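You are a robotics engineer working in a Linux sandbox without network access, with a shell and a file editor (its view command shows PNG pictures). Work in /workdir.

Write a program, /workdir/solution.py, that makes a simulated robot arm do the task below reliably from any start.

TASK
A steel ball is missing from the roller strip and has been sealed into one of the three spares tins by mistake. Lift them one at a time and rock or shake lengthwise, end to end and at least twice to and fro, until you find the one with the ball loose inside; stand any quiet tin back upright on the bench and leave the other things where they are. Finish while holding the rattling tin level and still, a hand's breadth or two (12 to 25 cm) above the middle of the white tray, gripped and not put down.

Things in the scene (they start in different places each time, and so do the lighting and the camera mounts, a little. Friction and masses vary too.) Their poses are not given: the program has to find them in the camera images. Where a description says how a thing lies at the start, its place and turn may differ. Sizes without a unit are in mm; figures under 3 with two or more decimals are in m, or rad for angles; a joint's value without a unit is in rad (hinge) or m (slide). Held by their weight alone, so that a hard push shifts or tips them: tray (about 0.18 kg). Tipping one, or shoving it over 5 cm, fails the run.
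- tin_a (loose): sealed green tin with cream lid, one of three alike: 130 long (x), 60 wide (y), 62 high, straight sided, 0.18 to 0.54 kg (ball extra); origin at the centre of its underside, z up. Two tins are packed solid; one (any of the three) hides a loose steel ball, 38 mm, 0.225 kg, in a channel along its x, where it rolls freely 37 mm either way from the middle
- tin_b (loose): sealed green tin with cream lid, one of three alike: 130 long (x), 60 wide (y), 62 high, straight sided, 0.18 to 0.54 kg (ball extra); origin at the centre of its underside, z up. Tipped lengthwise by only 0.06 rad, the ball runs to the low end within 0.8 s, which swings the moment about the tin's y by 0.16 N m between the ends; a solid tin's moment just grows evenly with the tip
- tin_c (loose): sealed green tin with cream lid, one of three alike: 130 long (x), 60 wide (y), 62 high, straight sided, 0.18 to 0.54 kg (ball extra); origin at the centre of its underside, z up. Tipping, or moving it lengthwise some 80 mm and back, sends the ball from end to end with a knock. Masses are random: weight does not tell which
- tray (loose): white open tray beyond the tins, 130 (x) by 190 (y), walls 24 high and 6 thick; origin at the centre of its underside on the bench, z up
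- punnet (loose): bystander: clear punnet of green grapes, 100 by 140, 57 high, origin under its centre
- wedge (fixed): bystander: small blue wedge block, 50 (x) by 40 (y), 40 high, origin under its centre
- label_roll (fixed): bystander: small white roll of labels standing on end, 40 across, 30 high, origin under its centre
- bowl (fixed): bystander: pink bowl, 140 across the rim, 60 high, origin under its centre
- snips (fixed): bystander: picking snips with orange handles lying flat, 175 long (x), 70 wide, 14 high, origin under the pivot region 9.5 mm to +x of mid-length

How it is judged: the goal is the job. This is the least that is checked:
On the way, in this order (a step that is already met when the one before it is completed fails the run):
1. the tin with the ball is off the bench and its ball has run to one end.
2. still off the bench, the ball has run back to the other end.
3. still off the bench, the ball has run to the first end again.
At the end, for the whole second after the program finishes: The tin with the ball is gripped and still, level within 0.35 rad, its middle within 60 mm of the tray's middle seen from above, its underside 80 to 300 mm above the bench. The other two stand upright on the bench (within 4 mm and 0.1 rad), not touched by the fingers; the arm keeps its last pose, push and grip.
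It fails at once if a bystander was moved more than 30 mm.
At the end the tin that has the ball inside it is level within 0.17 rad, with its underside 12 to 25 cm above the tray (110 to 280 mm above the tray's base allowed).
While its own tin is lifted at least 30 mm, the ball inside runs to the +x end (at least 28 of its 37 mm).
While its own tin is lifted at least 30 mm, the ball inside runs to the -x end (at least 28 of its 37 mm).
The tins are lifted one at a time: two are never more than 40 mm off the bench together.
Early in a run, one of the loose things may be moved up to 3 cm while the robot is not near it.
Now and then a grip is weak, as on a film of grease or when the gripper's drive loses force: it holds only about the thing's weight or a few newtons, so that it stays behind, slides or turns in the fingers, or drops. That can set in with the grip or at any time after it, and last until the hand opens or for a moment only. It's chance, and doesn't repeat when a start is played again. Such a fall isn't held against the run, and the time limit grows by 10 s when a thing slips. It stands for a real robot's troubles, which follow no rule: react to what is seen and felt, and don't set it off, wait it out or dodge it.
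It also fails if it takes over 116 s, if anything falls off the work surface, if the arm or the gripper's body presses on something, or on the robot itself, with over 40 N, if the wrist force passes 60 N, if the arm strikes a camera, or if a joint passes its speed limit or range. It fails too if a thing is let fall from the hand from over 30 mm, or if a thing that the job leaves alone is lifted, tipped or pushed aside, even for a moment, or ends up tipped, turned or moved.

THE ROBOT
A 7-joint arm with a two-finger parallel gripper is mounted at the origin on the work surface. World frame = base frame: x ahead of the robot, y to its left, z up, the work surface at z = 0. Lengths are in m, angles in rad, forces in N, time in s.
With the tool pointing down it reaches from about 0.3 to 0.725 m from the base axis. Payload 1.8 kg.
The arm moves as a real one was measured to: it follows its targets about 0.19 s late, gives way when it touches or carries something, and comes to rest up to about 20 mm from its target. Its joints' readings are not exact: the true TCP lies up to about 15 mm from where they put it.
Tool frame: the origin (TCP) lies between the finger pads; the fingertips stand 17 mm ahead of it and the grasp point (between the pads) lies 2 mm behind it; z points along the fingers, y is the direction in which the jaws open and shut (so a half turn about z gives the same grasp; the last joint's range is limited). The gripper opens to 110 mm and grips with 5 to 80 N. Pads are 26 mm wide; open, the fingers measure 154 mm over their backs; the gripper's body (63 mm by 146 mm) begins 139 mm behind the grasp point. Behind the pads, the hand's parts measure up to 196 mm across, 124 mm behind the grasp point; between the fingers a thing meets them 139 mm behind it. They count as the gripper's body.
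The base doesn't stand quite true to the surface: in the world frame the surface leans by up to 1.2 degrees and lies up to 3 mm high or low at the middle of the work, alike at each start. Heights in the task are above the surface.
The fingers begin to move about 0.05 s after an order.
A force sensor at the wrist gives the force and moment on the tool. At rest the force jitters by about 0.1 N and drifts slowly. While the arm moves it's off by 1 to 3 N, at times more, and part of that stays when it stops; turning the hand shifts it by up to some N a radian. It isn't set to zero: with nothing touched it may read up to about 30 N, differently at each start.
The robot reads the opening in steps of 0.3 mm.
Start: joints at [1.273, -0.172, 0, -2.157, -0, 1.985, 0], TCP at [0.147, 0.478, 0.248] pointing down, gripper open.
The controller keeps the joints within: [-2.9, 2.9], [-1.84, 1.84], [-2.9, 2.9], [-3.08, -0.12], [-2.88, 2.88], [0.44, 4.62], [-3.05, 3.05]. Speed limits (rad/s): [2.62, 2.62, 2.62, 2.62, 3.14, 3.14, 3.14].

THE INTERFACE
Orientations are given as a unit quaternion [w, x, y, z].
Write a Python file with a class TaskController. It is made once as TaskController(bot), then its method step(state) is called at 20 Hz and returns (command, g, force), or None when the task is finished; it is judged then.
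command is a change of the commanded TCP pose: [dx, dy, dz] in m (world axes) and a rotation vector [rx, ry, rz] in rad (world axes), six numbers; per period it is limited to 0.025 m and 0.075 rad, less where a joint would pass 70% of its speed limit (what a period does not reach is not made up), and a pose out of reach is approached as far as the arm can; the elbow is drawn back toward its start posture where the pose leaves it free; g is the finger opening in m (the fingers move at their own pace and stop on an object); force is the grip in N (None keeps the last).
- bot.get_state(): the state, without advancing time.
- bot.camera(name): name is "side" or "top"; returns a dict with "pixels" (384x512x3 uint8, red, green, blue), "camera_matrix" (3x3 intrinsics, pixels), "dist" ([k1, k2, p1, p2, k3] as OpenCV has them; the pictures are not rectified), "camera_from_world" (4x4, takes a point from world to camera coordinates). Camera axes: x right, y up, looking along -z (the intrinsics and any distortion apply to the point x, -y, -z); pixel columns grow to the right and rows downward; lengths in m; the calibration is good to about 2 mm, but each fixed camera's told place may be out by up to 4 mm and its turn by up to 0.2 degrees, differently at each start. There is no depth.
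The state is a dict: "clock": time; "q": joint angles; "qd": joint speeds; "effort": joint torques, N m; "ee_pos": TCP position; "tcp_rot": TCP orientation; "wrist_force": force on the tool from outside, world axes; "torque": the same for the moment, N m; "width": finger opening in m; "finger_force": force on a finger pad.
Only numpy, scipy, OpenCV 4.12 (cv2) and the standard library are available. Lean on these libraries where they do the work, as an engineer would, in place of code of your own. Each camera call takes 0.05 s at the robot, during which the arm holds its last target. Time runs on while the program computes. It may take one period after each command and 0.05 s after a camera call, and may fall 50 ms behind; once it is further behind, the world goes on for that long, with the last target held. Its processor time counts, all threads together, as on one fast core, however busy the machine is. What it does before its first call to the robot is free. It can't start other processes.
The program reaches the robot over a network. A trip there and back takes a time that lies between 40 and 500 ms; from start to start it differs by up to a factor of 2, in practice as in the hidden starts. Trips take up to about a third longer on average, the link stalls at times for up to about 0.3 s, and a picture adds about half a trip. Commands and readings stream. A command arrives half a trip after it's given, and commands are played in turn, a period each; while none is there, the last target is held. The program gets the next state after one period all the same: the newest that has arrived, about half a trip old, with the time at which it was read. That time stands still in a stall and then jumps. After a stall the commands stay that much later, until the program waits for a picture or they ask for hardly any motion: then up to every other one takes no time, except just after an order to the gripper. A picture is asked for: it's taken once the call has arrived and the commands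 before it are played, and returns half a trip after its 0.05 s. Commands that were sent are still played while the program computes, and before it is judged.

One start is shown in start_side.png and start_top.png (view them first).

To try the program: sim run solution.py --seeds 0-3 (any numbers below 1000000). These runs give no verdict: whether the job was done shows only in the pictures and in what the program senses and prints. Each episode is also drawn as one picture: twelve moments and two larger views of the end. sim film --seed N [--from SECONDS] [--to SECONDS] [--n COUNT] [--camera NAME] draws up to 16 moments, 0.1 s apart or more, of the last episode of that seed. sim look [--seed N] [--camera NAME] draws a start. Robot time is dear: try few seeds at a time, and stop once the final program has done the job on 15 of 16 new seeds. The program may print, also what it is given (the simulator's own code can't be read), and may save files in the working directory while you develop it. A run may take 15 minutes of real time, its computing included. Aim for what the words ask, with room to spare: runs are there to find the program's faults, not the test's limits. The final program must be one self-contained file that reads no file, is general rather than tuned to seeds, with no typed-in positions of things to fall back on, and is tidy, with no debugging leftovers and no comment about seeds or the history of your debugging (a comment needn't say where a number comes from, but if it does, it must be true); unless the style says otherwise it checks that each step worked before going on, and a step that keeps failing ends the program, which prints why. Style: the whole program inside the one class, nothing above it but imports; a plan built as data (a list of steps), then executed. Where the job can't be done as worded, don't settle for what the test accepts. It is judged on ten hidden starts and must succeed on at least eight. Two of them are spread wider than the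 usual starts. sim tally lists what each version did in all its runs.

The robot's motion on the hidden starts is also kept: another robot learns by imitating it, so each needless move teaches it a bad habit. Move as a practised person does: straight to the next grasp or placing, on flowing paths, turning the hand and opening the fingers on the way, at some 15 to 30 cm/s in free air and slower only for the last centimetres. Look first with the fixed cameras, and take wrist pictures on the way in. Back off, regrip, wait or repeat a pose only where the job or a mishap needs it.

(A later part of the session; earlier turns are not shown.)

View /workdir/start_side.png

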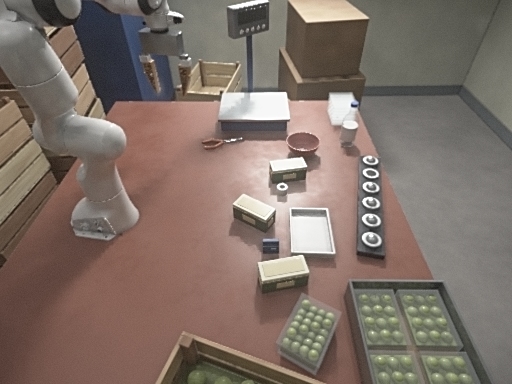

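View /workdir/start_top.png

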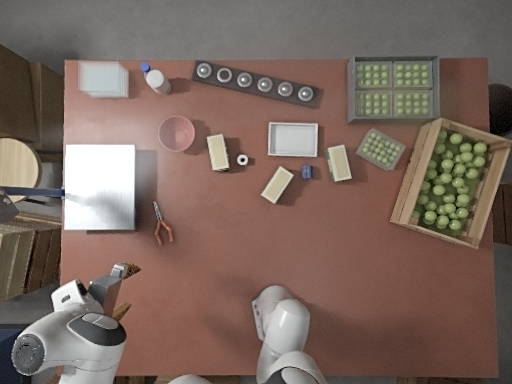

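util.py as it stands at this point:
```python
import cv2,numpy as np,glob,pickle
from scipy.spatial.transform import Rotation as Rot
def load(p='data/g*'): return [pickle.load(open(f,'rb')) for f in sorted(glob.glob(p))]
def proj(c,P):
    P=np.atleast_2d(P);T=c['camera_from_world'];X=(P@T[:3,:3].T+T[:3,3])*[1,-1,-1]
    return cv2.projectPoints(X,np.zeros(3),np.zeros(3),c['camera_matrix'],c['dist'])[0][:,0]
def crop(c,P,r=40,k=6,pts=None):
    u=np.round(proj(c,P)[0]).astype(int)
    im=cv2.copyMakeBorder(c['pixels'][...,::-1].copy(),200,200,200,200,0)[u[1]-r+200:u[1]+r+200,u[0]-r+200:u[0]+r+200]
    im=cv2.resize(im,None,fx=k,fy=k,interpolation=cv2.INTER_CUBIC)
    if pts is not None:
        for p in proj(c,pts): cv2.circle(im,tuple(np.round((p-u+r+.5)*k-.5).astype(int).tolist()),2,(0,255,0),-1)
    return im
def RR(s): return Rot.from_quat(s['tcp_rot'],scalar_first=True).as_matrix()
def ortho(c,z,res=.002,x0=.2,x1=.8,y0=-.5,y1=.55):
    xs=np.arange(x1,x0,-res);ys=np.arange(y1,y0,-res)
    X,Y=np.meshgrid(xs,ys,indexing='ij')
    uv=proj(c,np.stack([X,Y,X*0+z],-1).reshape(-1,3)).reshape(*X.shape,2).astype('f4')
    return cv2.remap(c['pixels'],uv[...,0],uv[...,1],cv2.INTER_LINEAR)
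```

```bash
cd /workdir; cat > solution.py <<'E'
from collections import Counter
from types import SimpleNamespace

import cv2
import numpy as np
from scipy.optimize import least_squares
from scipy.spatial.transform import Rotation


class TaskController:
    """Finds the tin with the loose ball by rocking each in turn, and holds it over the tray.

    The plan is a list of (step name, tin). Each step is a generator that moves the aim
    (x, y, z, yaw, pitch) one period at a time and raises Mishap when its check fails.
    """

    class Mishap(Exception):
        """A failed step, with the names of the steps that put it right."""

        def __init__(self, reason, *remedy):
            super().__init__(reason)
            self.remedy = remedy

    PICK = ("reach", "grasp", "lift")
    SEARCH = PICK + ("rock", "stand")
    FINISH = ("carry", "confirm")
    MAX_FAILURES = 4

    DT = 0.05
    GRAVITY = 9.81
    TIN = np.array([0.130, 0.060, 0.062])
    TRAY = np.array([0.190, 0.130, 0.024])
    BOWL_RADIUS = 0.070
    BALL_MASS, BALL_TRAVEL = 0.225, 0.037

    # Calibration of the cell: the bench's plane (height at the base, slopes along x and y)
    # and the true TCP less its reading (outward, round the base, up).
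    BENCH = (0.008, -0.012, -0.010)
    TCP_ERROR = (-0.007, 0.006, -0.005)
    SAG = 0.010                # of the arm under a tin
    SENSOR_LEVER = 0.25        # from the wrist sensor down to the ball

    GRIP, LOOSE_GRIP = 60.0, 5.0
    SHUT = 0.03
    HOVER = 0.120              # TCP above the bench
    LIFT = 0.090               # tin's underside above the bench while it is rocked
    SHOW = 0.180               # tin's underside above the bench at the end
    TIP = 0.22
    SPEED, TURN_SPEED = 0.20, 0.75
    REACH = 0.73

    # Plan view of the bench: its far left corner, cell size and rows by columns.
    MAP_CORNER, CELL, MAP_SHAPE = np.array([0.90, 0.60]), 0.003, (250, 390)

    def __init__(self, bot):
        self.bot = bot
        self.tin_model = self.make_tin_model()
        self.state = bot.get_state()
        self.aim = np.r_[self.state["ee_pos"], self.hand_angles(self.state)[0], 0.0]
        self.sent = self.aim.copy()
        self.opening, self.force = 0.11, self.GRIP
        self.tins, self.tray, self.clutter = [], None, None
        self.hold = None           # the grasp in use, from the reach until the fingers open
        self.empty_force = 0.0     # vertical wrist reading with nothing in the hand
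        self.plan = [("look", None)]
        self.runner = self.execute()

    def step(self, state):
        self.state = state
        if next(self.runner, "finished") == "finished":
            return None
        turn = self.attitude(*self.aim[3:]) * self.attitude(*self.sent[3:]).inv()
        command = np.r_[self.aim[:3] - self.sent[:3], turn.as_rotvec()]
        self.sent = self.aim.copy()
        return command, self.opening, self.force

    # ------------------------------------------------------------------ the plan

    def execute(self):
        failures = Counter()
        while self.plan:
            name, tin = self.plan.pop(0)
            try:
                yield from getattr(self, name)(tin)
            except self.Mishap as mishap:
                failures[name] += 1
                if not mishap.remedy or failures[name] >= self.MAX_FAILURES:
                    print(f"Giving up at '{name}': {mishap}.")
                    return
                print(f"'{name}' failed: {mishap}; next: {', '.join(mishap.remedy)}.")
                self.plan[:0] = [(remedy, tin) for remedy in mishap.remedy]
        print("Holding the rattling tin over the tray.")

    def plan_search(self, tins):
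        self.plan = [(name, tin) for tin in tins for name in self.SEARCH] + [("search_again", None)]

    def regrip(self, tin):
        """The steps that bring a slipped tin back to where the plan can go on."""
        return self.PICK + (self.FINISH if tin.rattles else ("rock",))

    def slip(self, tin, reason, *first):
        """A mishap for a tin that left or moved in the hand; its pending steps start afresh."""
        self.plan = [(name, t) for name, t in self.plan if t is not tin or name == "stand"]
        return self.Mishap(reason, *first, *self.regrip(tin))

    # ------------------------------------------------------------------ the steps

    def look(self, _):
        """Find the tins and the tray, and plan the search."""
        poses = self.view_from_top()
        if len(poses) != 3 or self.tray is None:
            yield from self.pause(0.3)
            raise self.Mishap("three tins and a tray are not in sight", "look")
        self.tins = [SimpleNamespace(pose=pose, home=pose.copy(), side_bias=np.zeros(3), ball=0.0,
                                     rattles=False, surveyed=False) for pose in poses]
        side = self.bot.camera("side")
        for tin in self.tins:
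            seen = self.find_standing(side, tin.pose, 0.016, 0.0)
            if seen is not None:
                tin.side_bias = seen - tin.pose
        # Sweep from the hand's side of the bench; a hemmed-in tin may never need lifting.
        self.plan_search(sorted(self.tins, key=lambda tin: (
            self.choose_grasp(tin).room < 0.007, np.linalg.norm(tin.pose[:2] - self.aim[:2]))))

    def search_again(self, _):
        self.plan_search(sorted(self.tins, key=lambda tin: -tin.ball))
        yield from ()
        raise self.Mishap("no tin rattled", "let_go")

    def survey(self, tin):
        """Swing the arm out of the top camera's way and find the tin again."""
        x, y = tin.pose[:2]
        swing = -0.65 if y < 0.08 and y < self.aim[1] - 0.1 or y > 0.08 else 0.65
        swing = 0.65 if y < 0.08 else -0.65
        bearing = np.arctan2(y, x) + swing
        yaw = np.clip(self.aim[3], bearing - 2.0, bearing + 2.0)
        yield from self.travel(np.r_[0.42 * self.heading(bearing), 0.20, yaw, 0.0])
        yield from self.pause(0.2)
        others = [other for other in self.tins if other is not tin]
        poses = [pose for pose in self.view_from_top()
                 if all(np.linalg.norm(pose[:2] - other.pose[:2]) > 0.045 for other in others)]
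        if not poses:
            raise self.Mishap("the tin is not to be seen standing upright", "survey")
        tin.pose = min(poses, key=lambda pose: np.linalg.norm(pose[:2] - tin.pose[:2]))
        tin.surveyed = True

    def reach(self, tin):
        """Bring the open hand over the tin and check with the side camera that it is still there."""
        self.hold = self.choose_grasp(tin)
        yield from self.travel(self.over(tin.pose, self.HOVER), self.hold.opening)
        yield from self.pause(0.1)
        side = self.picture("side")
        self.empty_force = self.state["wrist_force"][2]
        seen = self.find_standing(side, tin.pose + tin.side_bias, 0.044, 0.45)
        surveyed, tin.surveyed = tin.surveyed, False
        if surveyed:
            return
        if seen is None:
            raise self.Mishap("the tin is not under the hand", "survey", "reach")
        moved = seen - tin.side_bias - tin.pose
        if np.linalg.norm(moved[:2]) > 0.006 or abs(moved[2]) > 0.08:
            tin.pose = tin.pose + moved
            self.hold = self.choose_grasp(tin)
            yield from self.travel(self.over(tin.pose, self.HOVER), self.hold.opening)

    def grasp(self, tin):
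        """Go down round the tin, feeling for obstacles, and grip it."""
        goal = self.over(tin.pose, self.hold.height)
        for _ in self.glide((goal - self.aim, 0.0, 0.9), settle=0.15):
            self.trim(goal)
            if self.push() > 7.0:
                raise self.Mishap("a finger met something", "survey", "reach", "grasp")
            yield
        self.opening, self.force = self.SHUT, self.GRIP
        yield from self.pause(0.2)
        self.follow_others(tin, self.view_from_top())
        gripped = yield from self.until(lambda: self.state["finger_force"] > 0.7 * self.GRIP, 1.0)
        if self.state["ee_pos"][2] > goal[2] + 0.012 or abs(self.state["width"] - self.TIN[1]) > 0.008:
            raise self.Mishap("the fingers missed the tin", "let_go", "survey", "reach", "grasp")
        if not gripped:
            raise self.Mishap("the grip is weak", "let_go", "grasp")
        self.hold.place = self.state["ee_pos"].copy()
        if np.linalg.norm(tin.pose[:2] - tin.home[:2]) < 0.04:
            tin.home = tin.pose.copy()
        else:
            self.hold.place = self.over(tin.home, self.hold.height)[:3]

    def lift(self, tin):
        rise = self.LIFT + self.SAG + self.TIP * abs(self.hold.along)
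        yield from self.holding(tin, self.glide(([0, 0, rise, 0, 0], 0.0, 0.75)))

    def rock(self, tin):
        """Tip the tin end to end, twice to and fro, and judge it by the wrist moment."""
        swings = [(1, 0.0, 0.65), (-2, 0.65, 1.0), (2, 1.65, 1.0), (-2, 2.65, 1.0), (1, 3.65, 0.65)]
        legs = [([0, 0, 0, 0, size * self.TIP], start, span) for size, start, span in swings]
        readings = {}
        for _ in self.holding(tin, self.glide(*legs, settle=0.15)):
            readings[self.state["clock"]] = self.state
            yield
        self.check_seat(tin)
        tin.ball = self.ball_share(list(readings.values()))
        if 0.3 < tin.ball < 0.55:
            raise self.Mishap("the feel of the tin is unclear", "rock")
        if tin.ball >= 0.55:
            tin.rattles = True
            self.plan = [(name, tin) for name in self.FINISH]

    def stand(self, tin):
        """Stand a quiet tin back in its place."""
        yield from self.go_home(tin)
        goal = np.r_[self.hold.place, self.aim[3], 0.0]
        for _ in self.holding(tin, self.glide((goal + [0, 0, 0.012, 0, 0] - self.aim, 0.0, 1.0))):
            self.trim(goal)
            if self.push() > 5.0:
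                break
            yield
        yield from self.holding(tin, self.touch_down(0.025))
        if self.state["ee_pos"][2] > goal[2] + 0.012:
            yield from self.settle_flat()
        yield from self.let_go(tin)

    def set_down(self, tin):
        """Put down a tin that no longer sits as it was gripped."""
        yield from self.go_home(tin, watch=False)
        yield from self.touch_down(0.07)
        if self.has_tin():
            yield from self.settle_flat()
        yield from self.let_go(tin)

    def let_go(self, _):
        self.opening, self.force = self.hold.opening, self.GRIP
        self.aim[2] = max(self.aim[2], self.state["ee_pos"][2])
        if not (yield from self.until(lambda: self.state["width"] > self.TIN[1] + 0.006, 1.5)):
            raise self.Mishap("the fingers do not open", "let_go")

    def carry(self, tin):
        goal = self.over_tray()
        yield from self.holding(tin, self.glide(
            (goal - self.aim, 0.0, self.duration(goal - self.aim)), settle=0.3))

    def confirm(self, tin):
        """Check that the tin is level, over the tray's middle and firmly held."""
        self.check_seat(tin)
        yield from self.holding(tin, self.pause(0.1))
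        miss = self.over_tray()[:3] - [0, 0, self.SAG] - self.state["ee_pos"]
        if np.linalg.norm(miss) > 0.025:
            yield from self.holding(tin, self.glide((np.r_[miss, 0, 0], 0.0, 0.7), settle=0.3))
            raise self.Mishap("the arm came to rest off the tray's middle", "confirm")

    # ------------------------------------------------------------------ motion

    @staticmethod
    def heading(angle):
        return np.array([np.cos(angle), np.sin(angle)])

    @staticmethod
    def attitude(yaw, pitch):
        """The tool pointing down, its x along the yaw and tipped about the jaws' axis."""
        return Rotation.from_euler("ZYX", [yaw, pitch, np.pi])

    @staticmethod
    def hand_angles(state):
        """Yaw and pitch of the tool."""
        return Rotation.from_quat(np.roll(state["tcp_rot"], -1)).as_euler("ZYX")[:2]

    def bench(self, xy):
        return self.BENCH[0] + self.BENCH[1] * xy[0] + self.BENCH[2] * xy[1]

    def tcp_error(self, xy):
        return Rotation.from_euler("z", np.arctan2(xy[1], xy[0])).apply(self.TCP_ERROR)

    def over(self, pose, height):
        """The aim that puts the true TCP over the grip point of a tin at this pose."""
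        xy = pose[:2] + self.hold.along * self.heading(self.hold.yaw + self.half_turns(pose[2] - self.hold.yaw))
        yaw = self.hold.yaw + self.half_turns(pose[2] - self.hold.yaw)
        return np.r_[np.r_[xy, self.bench(xy) + height] - self.tcp_error(xy), yaw, 0.0]

    @staticmethod
    def half_turns(angle):
        """The angle less whole half turns."""
        return (angle + np.pi / 2) % np.pi - np.pi / 2

    def over_tray(self):
        goal = self.over(np.r_[self.tray[:2], self.aim[3]], self.hold.height + self.SHOW + self.SAG)
        goal[:2] *= min(1.0, self.REACH / np.linalg.norm(goal[:2]))
        return goal

    def duration(self, change):
        return 0.25 + max(np.linalg.norm(change[:3]) / self.SPEED, abs(change[3]) / self.TURN_SPEED, 0.2)

    def glide(self, *legs, settle=0.0):
        """Move the aim by smooth legs (change, start time, duration), which may overlap."""
        end = max(start + span for _, start, span in legs) + settle
        done = np.zeros(5)
        for tick in range(1, int(np.ceil(end / self.DT)) + 1):
            total = sum(np.asarray(change) * np.sin(np.pi / 2 * np.clip((tick * self.DT - start) / span, 0, 1)) ** 2
                        for change, start, span in legs)
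            self.aim += total - done
            done = total
            yield

    def travel(self, goal, opening=None):
        """Move the empty hand: up clear of the tins, curving over to the goal."""
        up = np.array([0, 0, max(0.0, self.bench(self.aim) + self.HOVER + 0.01 - self.aim[2]), 0, 0])
        up *= up[2] > 0.02
        start = 0.35 if up.any() else 0.0
        across = goal - self.aim - up
        legs = [(across, start, self.duration(across))] + [(up, 0.0, 0.6)] * bool(up.any())
        for tick, _ in enumerate(self.glide(*legs)):
            if opening and tick * self.DT >= 2 * start:
                self.opening = opening
            yield
        self.opening = opening or self.opening

    def go_home(self, tin, watch=True):
        """Carry the tin back over its place, if it is not there."""
        change = np.r_[self.hold.place[:2] - self.aim[:2], 0, 0, -self.aim[4]]
        if np.linalg.norm(change[:2]) > 0.03:
            change[3] = self.over(tin.home, 0.0)[3] - self.aim[3]
            change[2] = min(0.0, self.hold.place[2] + self.LIFT + 0.05 - self.aim[2])
        elif abs(change[4]) < 0.01:
            return
        yield from self.holding(tin, self.glide((change, 0.0, self.duration(change))), firmly=watch)
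        tin.pose = tin.home.copy()

    def trim(self, goal):
        """On the way down, work off the arm's sideways error."""
        self.aim[:2] += 0.06 * np.clip(goal[:2] - self.state["ee_pos"][:2], -0.01, 0.01)

    def touch_down(self, speed):
        """Lower until the bench bears the tin, or the tin has left the fingers."""
        pushes = [-1.0, -1.0]
        while self.has_tin():
            pushes.append(self.push())
            if min(pushes[-3:]) > 0.8 or min(pushes[-2:]) > 4.0:
                return
            if self.aim[2] < self.hold.place[2] - 0.035:
                raise self.Mishap("the bench was not felt under the tin")
            self.aim[2] -= speed * self.DT
            yield

    def settle_flat(self):
        """Ease the grip and follow the tin down, so that it pivots flat onto the bench."""
        self.force = self.LOOSE_GRIP
        drop = min(0.0, self.hold.place[2] + 0.005 - self.aim[2])
        for _ in self.glide(([0, 0, drop, 0, 0], 0.0, 0.3 - drop / 0.06), settle=0.2):
            if self.push() > 20.0:
                break
            yield

    def pause(self, seconds):
        for _ in range(round(seconds / self.DT)):
            yield

    def until(self, condition, seconds):
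        for _ in self.pause(seconds):
            if condition():
                return True
            yield
        return False

    # ------------------------------------------------------------------ feeling

    def push(self):
        """Upward force on the hand."""
        return self.state["wrist_force"][2] - self.empty_force

    def has_tin(self):
        return self.state["width"] > self.TIN[1] - 0.012

    def holding(self, tin, motion, firmly=True):
        """Run a motion while watching the grip."""
        for _ in motion:
            self.check_grip(tin, firmly)
            yield
        self.check_grip(tin, firmly)

    def check_grip(self, tin, firmly=True):
        if not self.has_tin():
            below = self.state["ee_pos"][:2]
            if np.linalg.norm(below - tin.pose[:2]) < 0.07:
                raise self.slip(tin, "the tin left the fingers")
            tin.pose = np.r_[below, self.aim[3]]
            raise self.slip(tin, "the tin fell on the way", "survey")
        if firmly and self.state["finger_force"] < 0.4 * self.GRIP:
            raise self.slip(tin, "the grip has gone weak", "set_down")

    def check_seat(self, tin):
        """Check with the side camera that the tin has not turned or sunk in the fingers."""
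        side = self.picture("side")
        self.check_grip(tin)
        tilt, sunk = self.find_held(side, tin)
        if abs(tilt) > 0.11 or sunk > 0.018:
            raise self.slip(tin, "the tin has moved in the fingers", "set_down")

    def ball_share(self, states):
        """How much of a rolling ball's moment the readings hold: near 1 with the ball, 0 without.

        The moment about the jaws' axis is fitted with what a rigid load gives (tip, lengthwise
        and angular acceleration) plus a simulated ball; the robust loss ignores the knocks.
        """
        time = np.array([state["clock"] for state in states])
        pitch = np.array([self.hand_angles(state)[1] for state in states])
        along = np.array([state["ee_pos"][:2] for state in states]) @ self.heading(self.aim[3])
        moment = np.array([state["torque"][:2] for state in states]) @ self.heading(self.aim[3] + np.pi / 2)
        gaps = np.diff(time)
        surge, spin = (np.r_[0, 2 * np.diff(np.diff(v) / gaps) / (gaps[1:] + gaps[:-1]), 0] for v in (along, pitch))

        fine = np.arange(time[0], time[-1], 0.005)
        place = speed = 0.0
        ball = []
        for pull in np.interp(fine, time, 5 / 7 * (self.GRAVITY * np.sin(pitch) - surge)):
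            speed += pull * 0.005
            place += speed * 0.005
            if abs(place) >= self.BALL_TRAVEL:
                place, speed, pull = np.sign(place) * self.BALL_TRAVEL, 0.0, 0.0
            ball.append(self.BALL_MASS * (self.GRAVITY * place + self.SENSOR_LEVER * pull))

        # The ball's place is known only once the first tip has sent it to an end.
        first_tip = time[np.argmax(pitch > 0.7 * self.TIP)]
        use = np.r_[False, np.maximum(gaps[1:], gaps[:-1]) < 1.5 * self.DT, False] & (time > first_tip + 0.3)
        terms = np.c_[np.interp(time, fine, ball), np.ones_like(time), pitch, surge, spin][use]
        guess = np.linalg.lstsq(terms, moment[use], rcond=None)[0]
        return least_squares(lambda k: terms @ k - moment[use], guess, lambda k: terms,
                             loss="soft_l1", f_scale=0.01).x[0]

    # ------------------------------------------------------------------ seeing from the top

    def picture(self, name):
        camera = self.bot.camera(name)
        self.state = self.bot.get_state()
        return camera

    @staticmethod
    def project(camera, points):
        """Pixel positions of world points, with the lens's radial distortion."""
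        pose, matrix, (k1, k2, _, _, k3) = camera["camera_from_world"], camera["camera_matrix"], camera["dist"]
        local = points @ pose[:3, :3].T + pose[:3, 3]
        ray = local[..., :2] * [-1, 1] / local[..., 2:]
        r2 = ray[..., :1] ** 2 + ray[..., 1:] ** 2
        return (ray * (1 + r2 * (k1 + r2 * (k2 + r2 * k3))) * np.diag(matrix)[:2] + matrix[:2, 2]).astype(np.float32)

    @staticmethod
    def eye(camera):
        return np.linalg.inv(camera["camera_from_world"])[:3, 3]

    @staticmethod
    def colours(pixels):
        """Brightness, greenness (low on the red bench) and yellowness."""
        red, green, blue = cv2.split(pixels.astype(np.float32))
        total = red + green + blue + 1
        return green, (green - red) / total, (green - blue) / total

    def cells(self, xy):
        """Column and row in the plan view."""
        return ((self.MAP_CORNER - xy) / self.CELL)[..., ::-1]

    def raised(self, xy, height):
        return np.stack([xy[..., 0], xy[..., 1], self.bench(np.moveaxis(xy, -1, 0)) + height], -1)

    def plan_view(self, camera, height):
        """The picture laid out on a plane at this height above the bench."""
        rows, columns = self.MAP_SHAPE
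        coarse = (np.stack(np.indices((rows // 5, columns // 5)), -1) * 5 + 2) * self.CELL
        lookup = cv2.resize(self.project(camera, self.raised(self.MAP_CORNER - coarse, height)), (columns, rows))
        return cv2.remap(camera["pixels"], lookup, None, cv2.INTER_LINEAR)

    def view_from_top(self):
        """Update the tray and the map of clutter; return the poses of the lids in sight."""
        top = self.picture("top")
        trays = self.find_rectangles(top, self.TRAY)
        if trays:
            self.tray = trays[0]
        lids = self.find_rectangles(top, self.TIN)
        if self.clutter is None:
            self.clutter = self.map_clutter(top, lids)
        return lids

    def follow_others(self, held, poses):
        for tin in self.tins:
            for pose in poses:
                if tin is not held and np.linalg.norm(pose[:2] - tin.pose[:2]) < 0.045:
                    tin.pose = pose

    def find_rectangles(self, top, size):
        """Poses (x, y, yaw) of the pale rectangles of this size."""
        bright, greenness, yellowness = self.colours(self.plan_view(top, size[2]))
        pale = (greenness > -0.04) & (greenness < 0.025)
        found = []
        for tint in (True, yellowness > 0.022, yellowness < 0.03):
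            for level in (95, 130, 165):
                mask = (pale & tint & (bright > level)).astype(np.uint8)
                mask = cv2.morphologyEx(mask, cv2.MORPH_OPEN, np.ones((3, 3), np.uint8))
                for outline in cv2.findContours(mask, cv2.RETR_EXTERNAL, cv2.CHAIN_APPROX_SIMPLE)[0]:
                    if cv2.contourArea(outline) * self.CELL ** 2 < 0.7 * size[0] * size[1]:
                        continue
                    points = self.MAP_CORNER - outline[:, 0, ::-1] * self.CELL
                    centre, sides, angle = cv2.minAreaRect(points.astype(np.float32))
                    if (np.abs(np.sort(sides)[::-1] - size[:2]).max() > 0.022
                            or any(np.linalg.norm(pose[:2] - centre) < 0.04 for pose in found)):
                        continue
                    pose = self.fit_edges(top, np.r_[centre, np.radians(angle + 90 * (sides[0] < sides[1]))], size)
                    if pose is not None:
                        found.append(pose)
        return found

    def fit_edges(self, top, pose, size):
        """Refine a rectangle's pose on its four edges; None if they are faint or misplaced."""
        green = top["pixels"][..., 1].astype(np.float32)
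        steps = np.linspace(-0.012, 0.012, 25)
        for _ in range(3):
            shift, twist, excess, contrast = np.zeros(2), 0.0, np.zeros(4), []
            for side in range(4):
                out, run = self.heading(pose[2] + side * np.pi / 2), self.heading(pose[2] + (side + 1) * np.pi / 2)
                half, length = size[side % 2] / 2, size[1 - side % 2]
                stations = np.r_[np.linspace(-0.45, -0.15, 8), np.linspace(0.15, 0.45, 8)] * length
                xy = pose[:2] + stations[:, None, None] * run + (half + steps)[:, None] * out
                strip = cv2.remap(green, self.project(top, self.raised(xy, size[2])), None, cv2.INTER_CUBIC)
                fall = -np.gradient(strip.reshape(2, 8, -1).mean(1), axis=1)
                weight = np.maximum(fall - 0.5 * fall.max(1, keepdims=True), 1e-9)
                first, second = weight @ steps / weight.sum(1)
                excess[side] = (first + second) / 2
                contrast.append(fall.max(1).min())
                twist += side % 2 * (first - second) / (1.2 * length)
                # An edge turned to the camera is widened by the wall below it, so it counts less.
                facing = (self.eye(top)[:2] - pose[:2]) @ out
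                shift += out * (excess[side] - 0.0008) * np.clip(0.5 - facing / 0.4, 0, 1)
            pose = pose + np.r_[shift, twist]
        oversize = excess[:2] + excess[2:]
        return pose if min(contrast) > 2.5 and oversize.min() > -0.005 and oversize.max() < 0.015 else None

    def corners(self, pose, length, width):
        signs = np.array([[1, 1], [-1, 1], [-1, -1], [1, -1]]) / 2
        return pose[:2] + (signs * [length, width]) @ [self.heading(pose[2]), self.heading(pose[2] + np.pi / 2)]

    def paint(self, image, xy, value):
        cv2.fillConvexPoly(image, cv2.convexHull(np.round(self.cells(xy) * 16).astype(np.int32)), value, shift=4)

    def map_clutter(self, top, lids):
        """Plan view of what stands on the bench besides the tins."""
        height = 0.04
        bright, greenness, _ = self.colours(self.plan_view(top, height))
        clutter = cv2.morphologyEx((greenness > -0.035).astype(np.uint8), cv2.MORPH_OPEN, np.ones((2, 2), np.uint8))
        eye = self.eye(top)
        for pose in lids:
            rim = self.corners(pose, self.TIN[0] + 0.014, self.TIN[1] + 0.014)
            outline = [eye[:2] + (rim - eye[:2]) * (eye[2] - height) / (eye[2] - z) for z in (0.0, self.TIN[2])]
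            self.paint(clutter, np.vstack(outline), 0)
        # The bowl is much the colour of the bench and is found by its rim.
        radius = round(self.BOWL_RADIUS / self.CELL)
        bowls = cv2.HoughCircles(self.plan_view(top, 0.06)[..., 0], cv2.HOUGH_GRADIENT, 1, 1000,
                                 param1=50, param2=12, minRadius=radius - 2, maxRadius=radius + 2)
        if bowls is not None:
            cv2.circle(clutter, tuple(round(float(v)) for v in bowls[0, 0, :2]), radius + 1, 1, -1)
        return clutter

    def choose_grasp(self, tin):
        """The grip point along the tin and the opening that leave the fingers most room."""
        bearing = np.arctan2(tin.pose[1], tin.pose[0])
        yaw = self.aim[3] + self.half_turns(tin.pose[2] - self.aim[3])
        if abs(yaw - bearing) > 2.0:
            yaw -= np.pi * np.sign(yaw - bearing)
        taken = self.clutter.copy()
        for other in self.tins:
            if other is not tin:
                self.paint(taken, self.corners(other.pose, *self.TIN[:2]), 1)
        free = cv2.distanceTransform(1 - taken, cv2.DIST_L2, cv2.DIST_MASK_PRECISE) * self.CELL
        axes = np.array([self.heading(yaw), self.heading(yaw + np.pi / 2)])
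        finger = np.array([(x, y) for x in (-0.013, 0.0, 0.013) for y in (0.0, 0.008, 0.016)])
        options = []
        for along in np.linspace(-0.035, 0.035, 15):
            for opening in (0.076, 0.082, 0.088, 0.094, 0.100):
                left = finger + [along, opening / 2]
                spots = self.cells(tin.pose[:2] + np.vstack([left, left * [1, -1]]) @ axes)
                gap = cv2.remap(free, spots[None].astype(np.float32), None, cv2.INTER_LINEAR).min()
                room = min(gap, (opening - self.TIN[1]) / 2)
                options.append((min(room, 0.018) - 0.2 * abs(along) + 0.01 * min(gap, 0.02), room, along, opening))
        _, room, along, opening = max(options)
        return SimpleNamespace(yaw=yaw, along=along, opening=opening, room=room, place=None,
                               height=0.046 if room > 0.009 else 0.053)

    # ------------------------------------------------------------------ seeing from the side

    def make_tin_model(self):
        """Points on the tin about its middle, their normals and their shade (lid 1, green wall -1)."""
        half = self.TIN / 2
        rows = [(x, y, half[2], 0, 0, 1, 1) for x in np.linspace(-0.062, 0.062, 18)
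                for y in np.linspace(-0.027, 0.027, 8)]
        for sign in (-1, 1):
            for z in (-0.027, -0.019, -0.008, 0.003, 0.013):
                margin = abs(z + 0.003) > 0.013
                rows += [(x, sign * half[1], z, 0, sign, 0, -1) for x in np.linspace(-0.061, 0.061, 18)
                         if margin or abs(x) > 0.03]
                rows += [(sign * half[0], y, z, sign, 0, 0, -1) for y in np.linspace(-0.026, 0.026, 8)
                         if margin or abs(y) > 0.02]
        rows = np.array(rows)
        return rows[:, :3], rows[:, 3:6], rows[:, 6]

    def hand_shadow(self, camera):
        """1 where the picture is free of the hand, 0 where the hand is."""
        tcp = self.state["ee_pos"] + self.tcp_error(self.state["ee_pos"])
        rotation = self.attitude(*self.hand_angles(self.state))
        gap = self.state["width"] / 2
        parts = [[(x, sign * (gap + y), z) for x in (-0.016, 0.016)
                  for y, z in ((-0.002, 0.02), (0.008, 0.02), (-0.002, -0.14), (0.045, -0.14), (0.04, -0.1))]
                 for sign in (-1, 1)]
        parts.append([(x, y, z) for x in (-0.035, 0.035) for y in (-0.077, 0.077) for z in (-0.138, -0.3)])
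        parts.append([(x, y, z) for x in (0.0, 0.1) for y in (-0.045, 0.045) for z in (-0.18, -0.3)])
        free = np.ones(camera["pixels"].shape[:2], np.float32)
        for part in parts:
            pixels = self.project(camera, tcp + rotation.apply(part))
            cv2.fillConvexPoly(free, cv2.convexHull(np.round(pixels).astype(np.int32)), 0.0)
        return free

    def side_layers(self, camera):
        bright, greenness, _ = self.colours(camera["pixels"])
        return cv2.merge([np.log(bright + 20), np.clip(greenness, -0.1, 0.0), self.hand_shadow(camera)])

    def match(self, camera, layers, centre, rotation, shifts):
        """How well the tin, so turned, fits the picture at each shift from the centre (at most 1)."""
        points, normals, shade = self.tin_model
        view = self.eye(camera) - centre
        facing = rotation.apply(normals) @ view > 0.12 * np.linalg.norm(view)
        inside = self.project(camera, centre + rotation.apply(points[facing]))
        box = (np.array(list(np.ndindex(2, 2, 2))) - 0.5) * (self.TIN + 0.009)
        hull = cv2.convexHull(self.project(camera, centre + rotation.apply(box)))[:, 0]
        around = np.vstack([np.linspace(a, b, 2 + int(np.linalg.norm(b - a) / 1.3))
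                            for a, b in zip(hull, np.roll(hull, 1, axis=0))])
        slide = self.project(camera, centre + shifts) - self.project(camera, centre)
        lookup = (np.vstack([inside, around]) + slide[:, None]).astype(np.float32)
        bright, greenness, weight = cv2.split(cv2.remap(layers, lookup, None, cv2.INTER_LINEAR))
        shade = np.r_[shade[facing], np.zeros(len(around))].astype(np.float32)
        weight /= weight.sum(1, keepdims=True) + 1e-6

        def correlation(seen, model):
            seen = weight * (spread := seen - (weight * seen).sum(1, keepdims=True))
            variance = (weight @ model ** 2 - (weight @ model) ** 2) * (seen * spread).sum(1)
            return seen @ model / np.sqrt(np.maximum(variance, 1e-9))

        return 0.65 * correlation(bright, shade) + 0.35 * correlation(greenness, np.abs(shade))

    def best_match(self, camera, centre, turned, axes, span, angle_span):
        """Coarse-to-fine search over an angle and shifts along two axes: score, angle, shift."""
        layers = self.side_layers(camera)
        angle, shift = 0.0, np.zeros(2)
        for reach, step, sweep, notch in ((span, 0.004, angle_span, 0.15), (0.006, 0.002, 0.1, 0.05),
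                                          (0.002, 0.001, 0.04, 0.02)):
            line = np.arange(-reach, reach + step / 2, step)
            grid = shift + np.stack(np.meshgrid(line, line), -1).reshape(-1, 2)
            angles = angle + np.arange(-sweep, sweep + notch / 2, notch)
            scores = np.array([self.match(camera, layers, centre, turned(a), grid @ axes) for a in angles])
            row, column = np.unravel_index(scores.argmax(), scores.shape)
            angle, shift = angles[row], grid[column]
        return scores.max(), angle, shift

    def find_standing(self, camera, pose, span, angle_span):
        """The pose of a tin standing upright near this pose, or None."""
        score, angle, shift = self.best_match(
            camera, self.raised(pose[:2], self.TIN[2] / 2), lambda a: Rotation.from_euler("z", pose[2] + a),
            np.eye(3)[:2], span, angle_span)
        return pose + np.r_[shift, angle] if score > 0.6 else None

    def find_held(self, camera, tin):
        """The held tin's tilt in the fingers and how far it has sunk."""
        yaw, pitch = self.hand_angles(self.state)
        axes = np.array([np.r_[self.heading(yaw), 0], [0, 0, -1]])
        grip = self.state["ee_pos"] + self.tcp_error(self.state["ee_pos"]) + np.r_[tin.side_bias[:2], 0]
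        centre = grip + [-self.hold.along, self.hold.height - self.TIN[2] / 2] @ axes
        score, angle, shift = self.best_match(
            camera, centre, lambda a: Rotation.from_euler("ZY", [yaw, pitch + a]), axes, 0.02, 0.6)
        return angle, shift[1]
E
cat > tv.py <<'E'
from util import *
import time,solution
np.set_printoptions(suppress=True,linewidth=200,precision=3)
class Bot:
    def __init__(s,d):s.d=d
    def get_state(s):return s.d['state']
    def camera(s,n):return s.d[n]
class C(solution.TaskController):
    def best_match(s,*a):
        r=super().best_match(*a);s.last=r;return r
if __name__=='__main__':
  o=[];rng=np.random.default_rng(0)
  for i,d in enumerate(load()):
    c=C(Bot(d));t=time.process_time();list(c.look(None));t=time.process_time()-t
    im=c.plan_view(d['top'],.05)[...,::-1].copy();im[c.clutter>0]//=2
    print(i,f'{t:.3f}',c.tray)
    for tin in c.tins:
        g=c.choose_grasp(tin);p=tin.pose+rng.uniform(-1,1,3)*[.025,.025,.3];t=time.process_time()
        s=c.find_standing(d['side'],p,.044,.45);t=time.process_time()-t
        print('   ',tin.pose,tin.side_bias,None if s is None else s-tin.pose-tin.side_bias,f'{c.last[0]:.2f} {t:.3f} room {g.room:.3f} along {g.along:.3f} open {g.opening}')
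        for sg in(-1,1):
            q=tin.pose[:2]+g.along*c.heading(g.yaw)+sg*(g.opening/2+.008)*c.heading(g.yaw+np.pi/2)
            c.paint(im,c.corners(np.r_[q,g.yaw],.026,.016),(0,255,0))
    o.append(cv2.resize(im[20:220,30:360],None,fx=1.45,fy=1.45))
  cv2.imwrite('m.png',np.vstack([np.hstack(o[i:i+4]) for i in range(0,20,4)]))
E
OMP_NUM_THREADS=1 python3 tv.py
```

View /workdir/m.png

```text
0 0.144 [0.674 0.131 1.916]
    [ 0.503 -0.284  3.113] [-0.003  0.    -0.02 ] [-0.     0.     0.015] 0.92 0.092 room 0.020 along 0.000 open 0.1
    [0.559 0.359 0.713] [-0.004  0.     0.   ] [0.004 0.001 0.018] 0.84 0.081 room 0.020 along 0.000 open 0.1
    [ 0.579 -0.005  2.431] [-0.005  0.     0.04 ] [-0.001 -0.001 -0.014] 0.77 0.084 room 0.017 along -0.030 open 0.094
1 0.128 [0.704 0.023 1.628]
    [0.484 0.297 0.138] [ 0.003 -0.01   0.   ] [-0.     0.001  0.002] 0.91 0.089 room 0.020 along 0.000 open 0.1
    [ 0.526 -0.088  0.261] [ 0.003 -0.007  0.03 ] [-0.     0.001 -0.012] 0.81 0.113 room 0.018 along -0.035 open 0.1
    [ 0.627 -0.185 -0.041] [ 0.002 -0.008  0.   ] [ 0.002 -0.001  0.025] 0.88 0.106 room 0.020 along 0.000 open 0.1
2 0.101 [ 0.641 -0.037  1.354]
    [0.392 0.175 0.072] [0.    0.003 0.02 ] [ 0.001  0.    -0.043] 0.81 0.075 room 0.020 along 0.000 open 0.1
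    [0.47  0.029 3.011] [0.003 0.002 0.03 ] [0.    0.001 0.018] 0.79 0.081 room 0.020 along 0.000 open 0.1
    [ 0.554 -0.207  2.885] [0.004 0.002 0.   ] [-0.     0.    -0.002] 0.89 0.082 room 0.020 along 0.000 open 0.1
3 0.125 [ 0.684 -0.107  1.759]
    [0.354 0.342 3.032] [-0.002  0.003  0.1  ] [ 0.    -0.001 -0.03 ] 0.89 0.111 room 0.020 along 0.000 open 0.1
    [ 0.511 -0.172  3.104] [ 0.003  0.003 -0.03 ] [-0.002  0.    -0.009] 0.86 0.100 room 0.018 along 0.005 open 0.1
    [0.542 0.111 2.993] [ 0.001  0.003 -0.01 ] [0.    0.    0.016] 0.93 0.084 room 0.020 along 0.000 open 0.1
4 0.123 [0.63  0.107 1.783]
    [0.339 0.353 2.682] [ 0.    0.   -0.07] [0.   0.   0.01] 0.85 0.090 room 0.020 along 0.000 open 0.1
    [ 0.461 -0.247  2.716] [-0.001  0.005  0.   ] [-0.    -0.     0.013] 0.88 0.097 room 0.020 along 0.000 open 0.1
    [0.465 0.05  2.666] [-0.003  0.005  0.02 ] [-0.    -0.    -0.005] 0.72 0.090 room 0.020 along 0.000 open 0.1
5 0.124 [ 0.706 -0.023  1.304]
    [0.501 0.289 0.386] [ 0.007 -0.002  0.   ] [ 0.001  0.    -0.006] 0.80 0.084 room 0.020 along 0.000 open 0.1
    [ 0.524  0.106 -0.025] [0.005 0.001 0.03 ] [ 0.    -0.    -0.008] 0.75 0.084 room 0.018 along -0.020 open 0.1
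    [ 0.645 -0.205  0.469] [-0.001  0.003 -0.02 ] [-0.    -0.     0.005] 0.80 0.103 room 0.017 along 0.000 open 0.094
6 0.124 [0.695 0.044 1.566]
    [ 0.413 -0.279  2.524] [0.003 0.006 0.   ] [-0.001  0.001  0.   ] 0.86 0.096 room 0.020 along 0.000 open 0.1
    [0.549 0.303 0.722] [0.004 0.004 0.02 ] [-0.     0.001 -0.019] 0.88 0.085 room 0.020 along 0.000 open 0.1
    [ 0.559 -0.098  2.514] [0.003 0.006 0.   ] [-0.001  0.001  0.004] 0.89 0.091 room 0.017 along 0.000 open 0.1
7 0.122 [ 0.653 -0.123  1.331]
    [ 0.404 -0.188  1.58 ] [-0.001  0.007 -0.02 ] [0.    0.001 0.003] 0.88 0.082 room 0.020 along 0.000 open 0.1
    [0.534 0.137 0.896] [-0.002  0.003  0.   ] [-0.    -0.001 -0.001] 0.77 0.092 room 0.014 along 0.000 open 0.088
    [0.572 0.297 2.576] [-0.001  0.005  0.   ] [ 0.    -0.001  0.026] 0.76 0.086 room 0.011 along 0.000 open 0.082
8 0.124 [0.715 0.016 1.935]
    [ 0.473 -0.21   0.146] [-0.002  0.     0.   ] [ 0. -0. -0.] 0.88 0.071 room 0.020 along 0.000 open 0.1
    [0.499 0.241 2.987] [ 0.004 -0.005  0.03 ] [ 0.     0.    -0.003] 0.77 0.080 room 0.020 along 0.000 open 0.1
    [ 0.549 -0.007  2.79 ] [-0.002 -0.001 -0.03 ] [-0.001 -0.001  0.135] 0.81 0.085 room 0.020 along 0.000 open 0.1
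9 0.116 [ 0.705 -0.107  1.312]
    [ 0.39  -0.305  1.545] [-0.007  0.     0.08 ] [-0.     0.    -0.009] 0.91 0.096 room 0.020 along 0.000 open 0.1
    [0.441 0.184 3.055] [-0.008  0.002  0.01 ] [ 0.001 -0.     0.017] 0.91 0.088 room 0.020 along 0.000 open 0.1
    [ 0.454 -0.048  2.891] [-0.007  0.002 -0.03 ] [-0.    -0.     0.167] 0.88 0.093 room 0.020 along 0.000 open 0.1
10 0.117 [ 0.66  -0.015  2.025]
    [ 0.41  -0.273  0.602] [-0.006  0.002  0.   ] [-0.001  0.     0.009] 0.87 0.088 room 0.020 along 0.000 open 0.1
    [0.423 0.029 2.365] [-0.004  0.002  0.   ] [-0.001  0.001 -0.006] 0.88 0.102 room 0.020 along 0.000 open 0.1
    [0.569 0.304 0.33 ] [-0.006  0.003  0.02 ] [-0.001 -0.    -0.006] 0.87 0.084 room 0.020 along 0.000 open 0.1
11 0.118 [0.682 0.156 2.045]
    [0.43  0.386 0.408] [-0.009 -0.003 -0.02 ] [ 0.    -0.    -0.011] 0.79 0.074 room 0.020 along 0.000 open 0.1
    [0.466 0.058 0.11 ] [-0.007  0.002  0.02 ] [0.   0.   0.01] 0.89 0.087 room 0.020 along 0.000 open 0.1
    [ 0.57  -0.116  0.185] [-0.004  0.003  0.02 ] [-0.     0.     0.009] 0.89 0.097 room 0.020 along 0.000 open 0.1
12 0.116 [0.715 0.014 1.812]
    [ 0.452 -0.321  2.143] [0.004 0.003 0.02 ] [ 0.001 -0.001 -0.001] 0.85 0.094 room 0.020 along 0.000 open 0.1
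    [ 0.574 -0.053  2.275] [0.004 0.006 0.   ] [ 0.002 -0.    -0.04 ] 0.74 0.079 room 0.017 along 0.000 open 0.094
    [0.592 0.187 3.061] [ 0.003  0.013 -0.08 ] [ 0.001  0.001 -0.013] 0.64 0.077 room 0.020 along 0.010 open 0.1
13 0.120 [0.667 0.105 1.395]
    [ 0.41  -0.335  2.564] [0.    0.007 0.   ] [ 0.    -0.001  0.01 ] 0.85 0.086 room 0.020 along 0.000 open 0.1
    [0.449 0.041 0.587] [0.   0.01 0.  ] [-0.001  0.001 -0.   ] 0.75 0.087 room 0.020 along 0.000 open 0.1
    [0.468 0.243 2.79 ] [-0.005  0.012 -0.03 ] [ 0.     0.001 -0.045] 0.77 0.077 room 0.020 along 0.000 open 0.1
14 0.096 [ 0.579 -0.087  1.205]
    [ 0.391 -0.322  3.056] [ 0.001 -0.003  0.08 ] [-0.001  0.    -0.055] 0.91 0.099 room 0.020 along 0.000 open 0.1
    [0.516 0.09  0.377] [ 0.003 -0.004  0.02 ] [-0.001 -0.001  0.012] 0.86 0.074 room 0.014 along 0.000 open 0.088
    [0.636 0.158 2.104] [ 0.002 -0.003 -0.08 ] [-0.003  0.003 -0.067] 0.79 0.074 room 0.011 along -0.035 open 0.082
15 0.102 [ 0.686 -0.065  1.319]
    [ 0.371 -0.345  2.463] [0.003 0.001 0.   ] [ 0.001 -0.001  0.006] 0.85 0.085 room 0.020 along 0.000 open 0.1
    [ 0.514 -0.088  0.723] [0.002 0.003 0.   ] [-0.     0.     0.002] 0.89 0.076 room 0.017 along 0.010 open 0.094
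    [0.604 0.155 2.879] [0.003 0.003 0.03 ] [-0.     0.    -0.013] 0.92 0.071 room 0.020 along 0.000 open 0.1
16 0.092 [0.609 0.084 1.418]
    [0.42  0.042 3.106] [-0.001  0.001 -0.02 ] [ 0.    -0.001 -0.004] 0.91 0.073 room 0.020 along 0.000 open 0.1
    [0.45  0.406 0.939] [-0.002 -0.009 -0.07 ] [ 0.    -0.    -0.002] 0.76 0.073 room 0.020 along 0.000 open 0.1
    [ 0.47  -0.112  2.201] [-0.002  0.     0.03 ] [ 0.     0.    -0.003] 0.82 0.086 room 0.020 along 0.000 open 0.1
17 0.111 [0.692 0.006 1.321]
    [ 0.419 -0.353  2.516] [ 0.003 -0.005  0.   ] [-0.     0.001 -0.008] 0.87 0.108 room 0.020 along 0.000 open 0.1
    [0.514 0.019 0.338] [ 0.004 -0.001  0.01 ] [-0.001 -0.001  0.009] 0.86 0.078 room 0.020 along 0.000 open 0.1
    [0.531 0.256 3.068] [ 0.003 -0.003  0.   ] [-0.    -0.001 -0.032] 0.92 0.067 room 0.016 along 0.000 open 0.094
18 0.092 [0.694 0.114 1.276]
    [0.357 0.349 0.01 ] [-0.001 -0.002 -0.02 ] [ 0.     0.001 -0.005] 0.89 0.073 room 0.020 along -0.005 open 0.1
    [0.511 0.096 0.303] [0.005 0.001 0.03 ] [-0.004 -0.001 -0.172] 0.76 0.082 room 0.020 along 0.000 open 0.1
    [ 0.579 -0.137  2.869] [ 0.001 -0.001  0.   ] [ 0.    -0.     0.007] 0.85 0.095 room 0.020 along 0.000 open 0.1
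19 0.130 [ 0.688 -0.149  1.827]
    [0.406 0.273 0.563] [-0.002  0.008  0.02 ] [ 0.001 -0.    -0.01 ] 0.88 0.087 room 0.020 along 0.000 open 0.1
    [ 0.503 -0.185  2.479] [0.    0.006 0.   ] [ 0.    -0.001 -0.019] 0.88 0.111 room 0.020 along 0.000 open 0.1
    [0.577 0.054 3.08 ] [0.001 0.007 0.   ] [-0.001  0.    -0.001] 0.92 0.096 room 0.020 along 0.000 open 0.1
```

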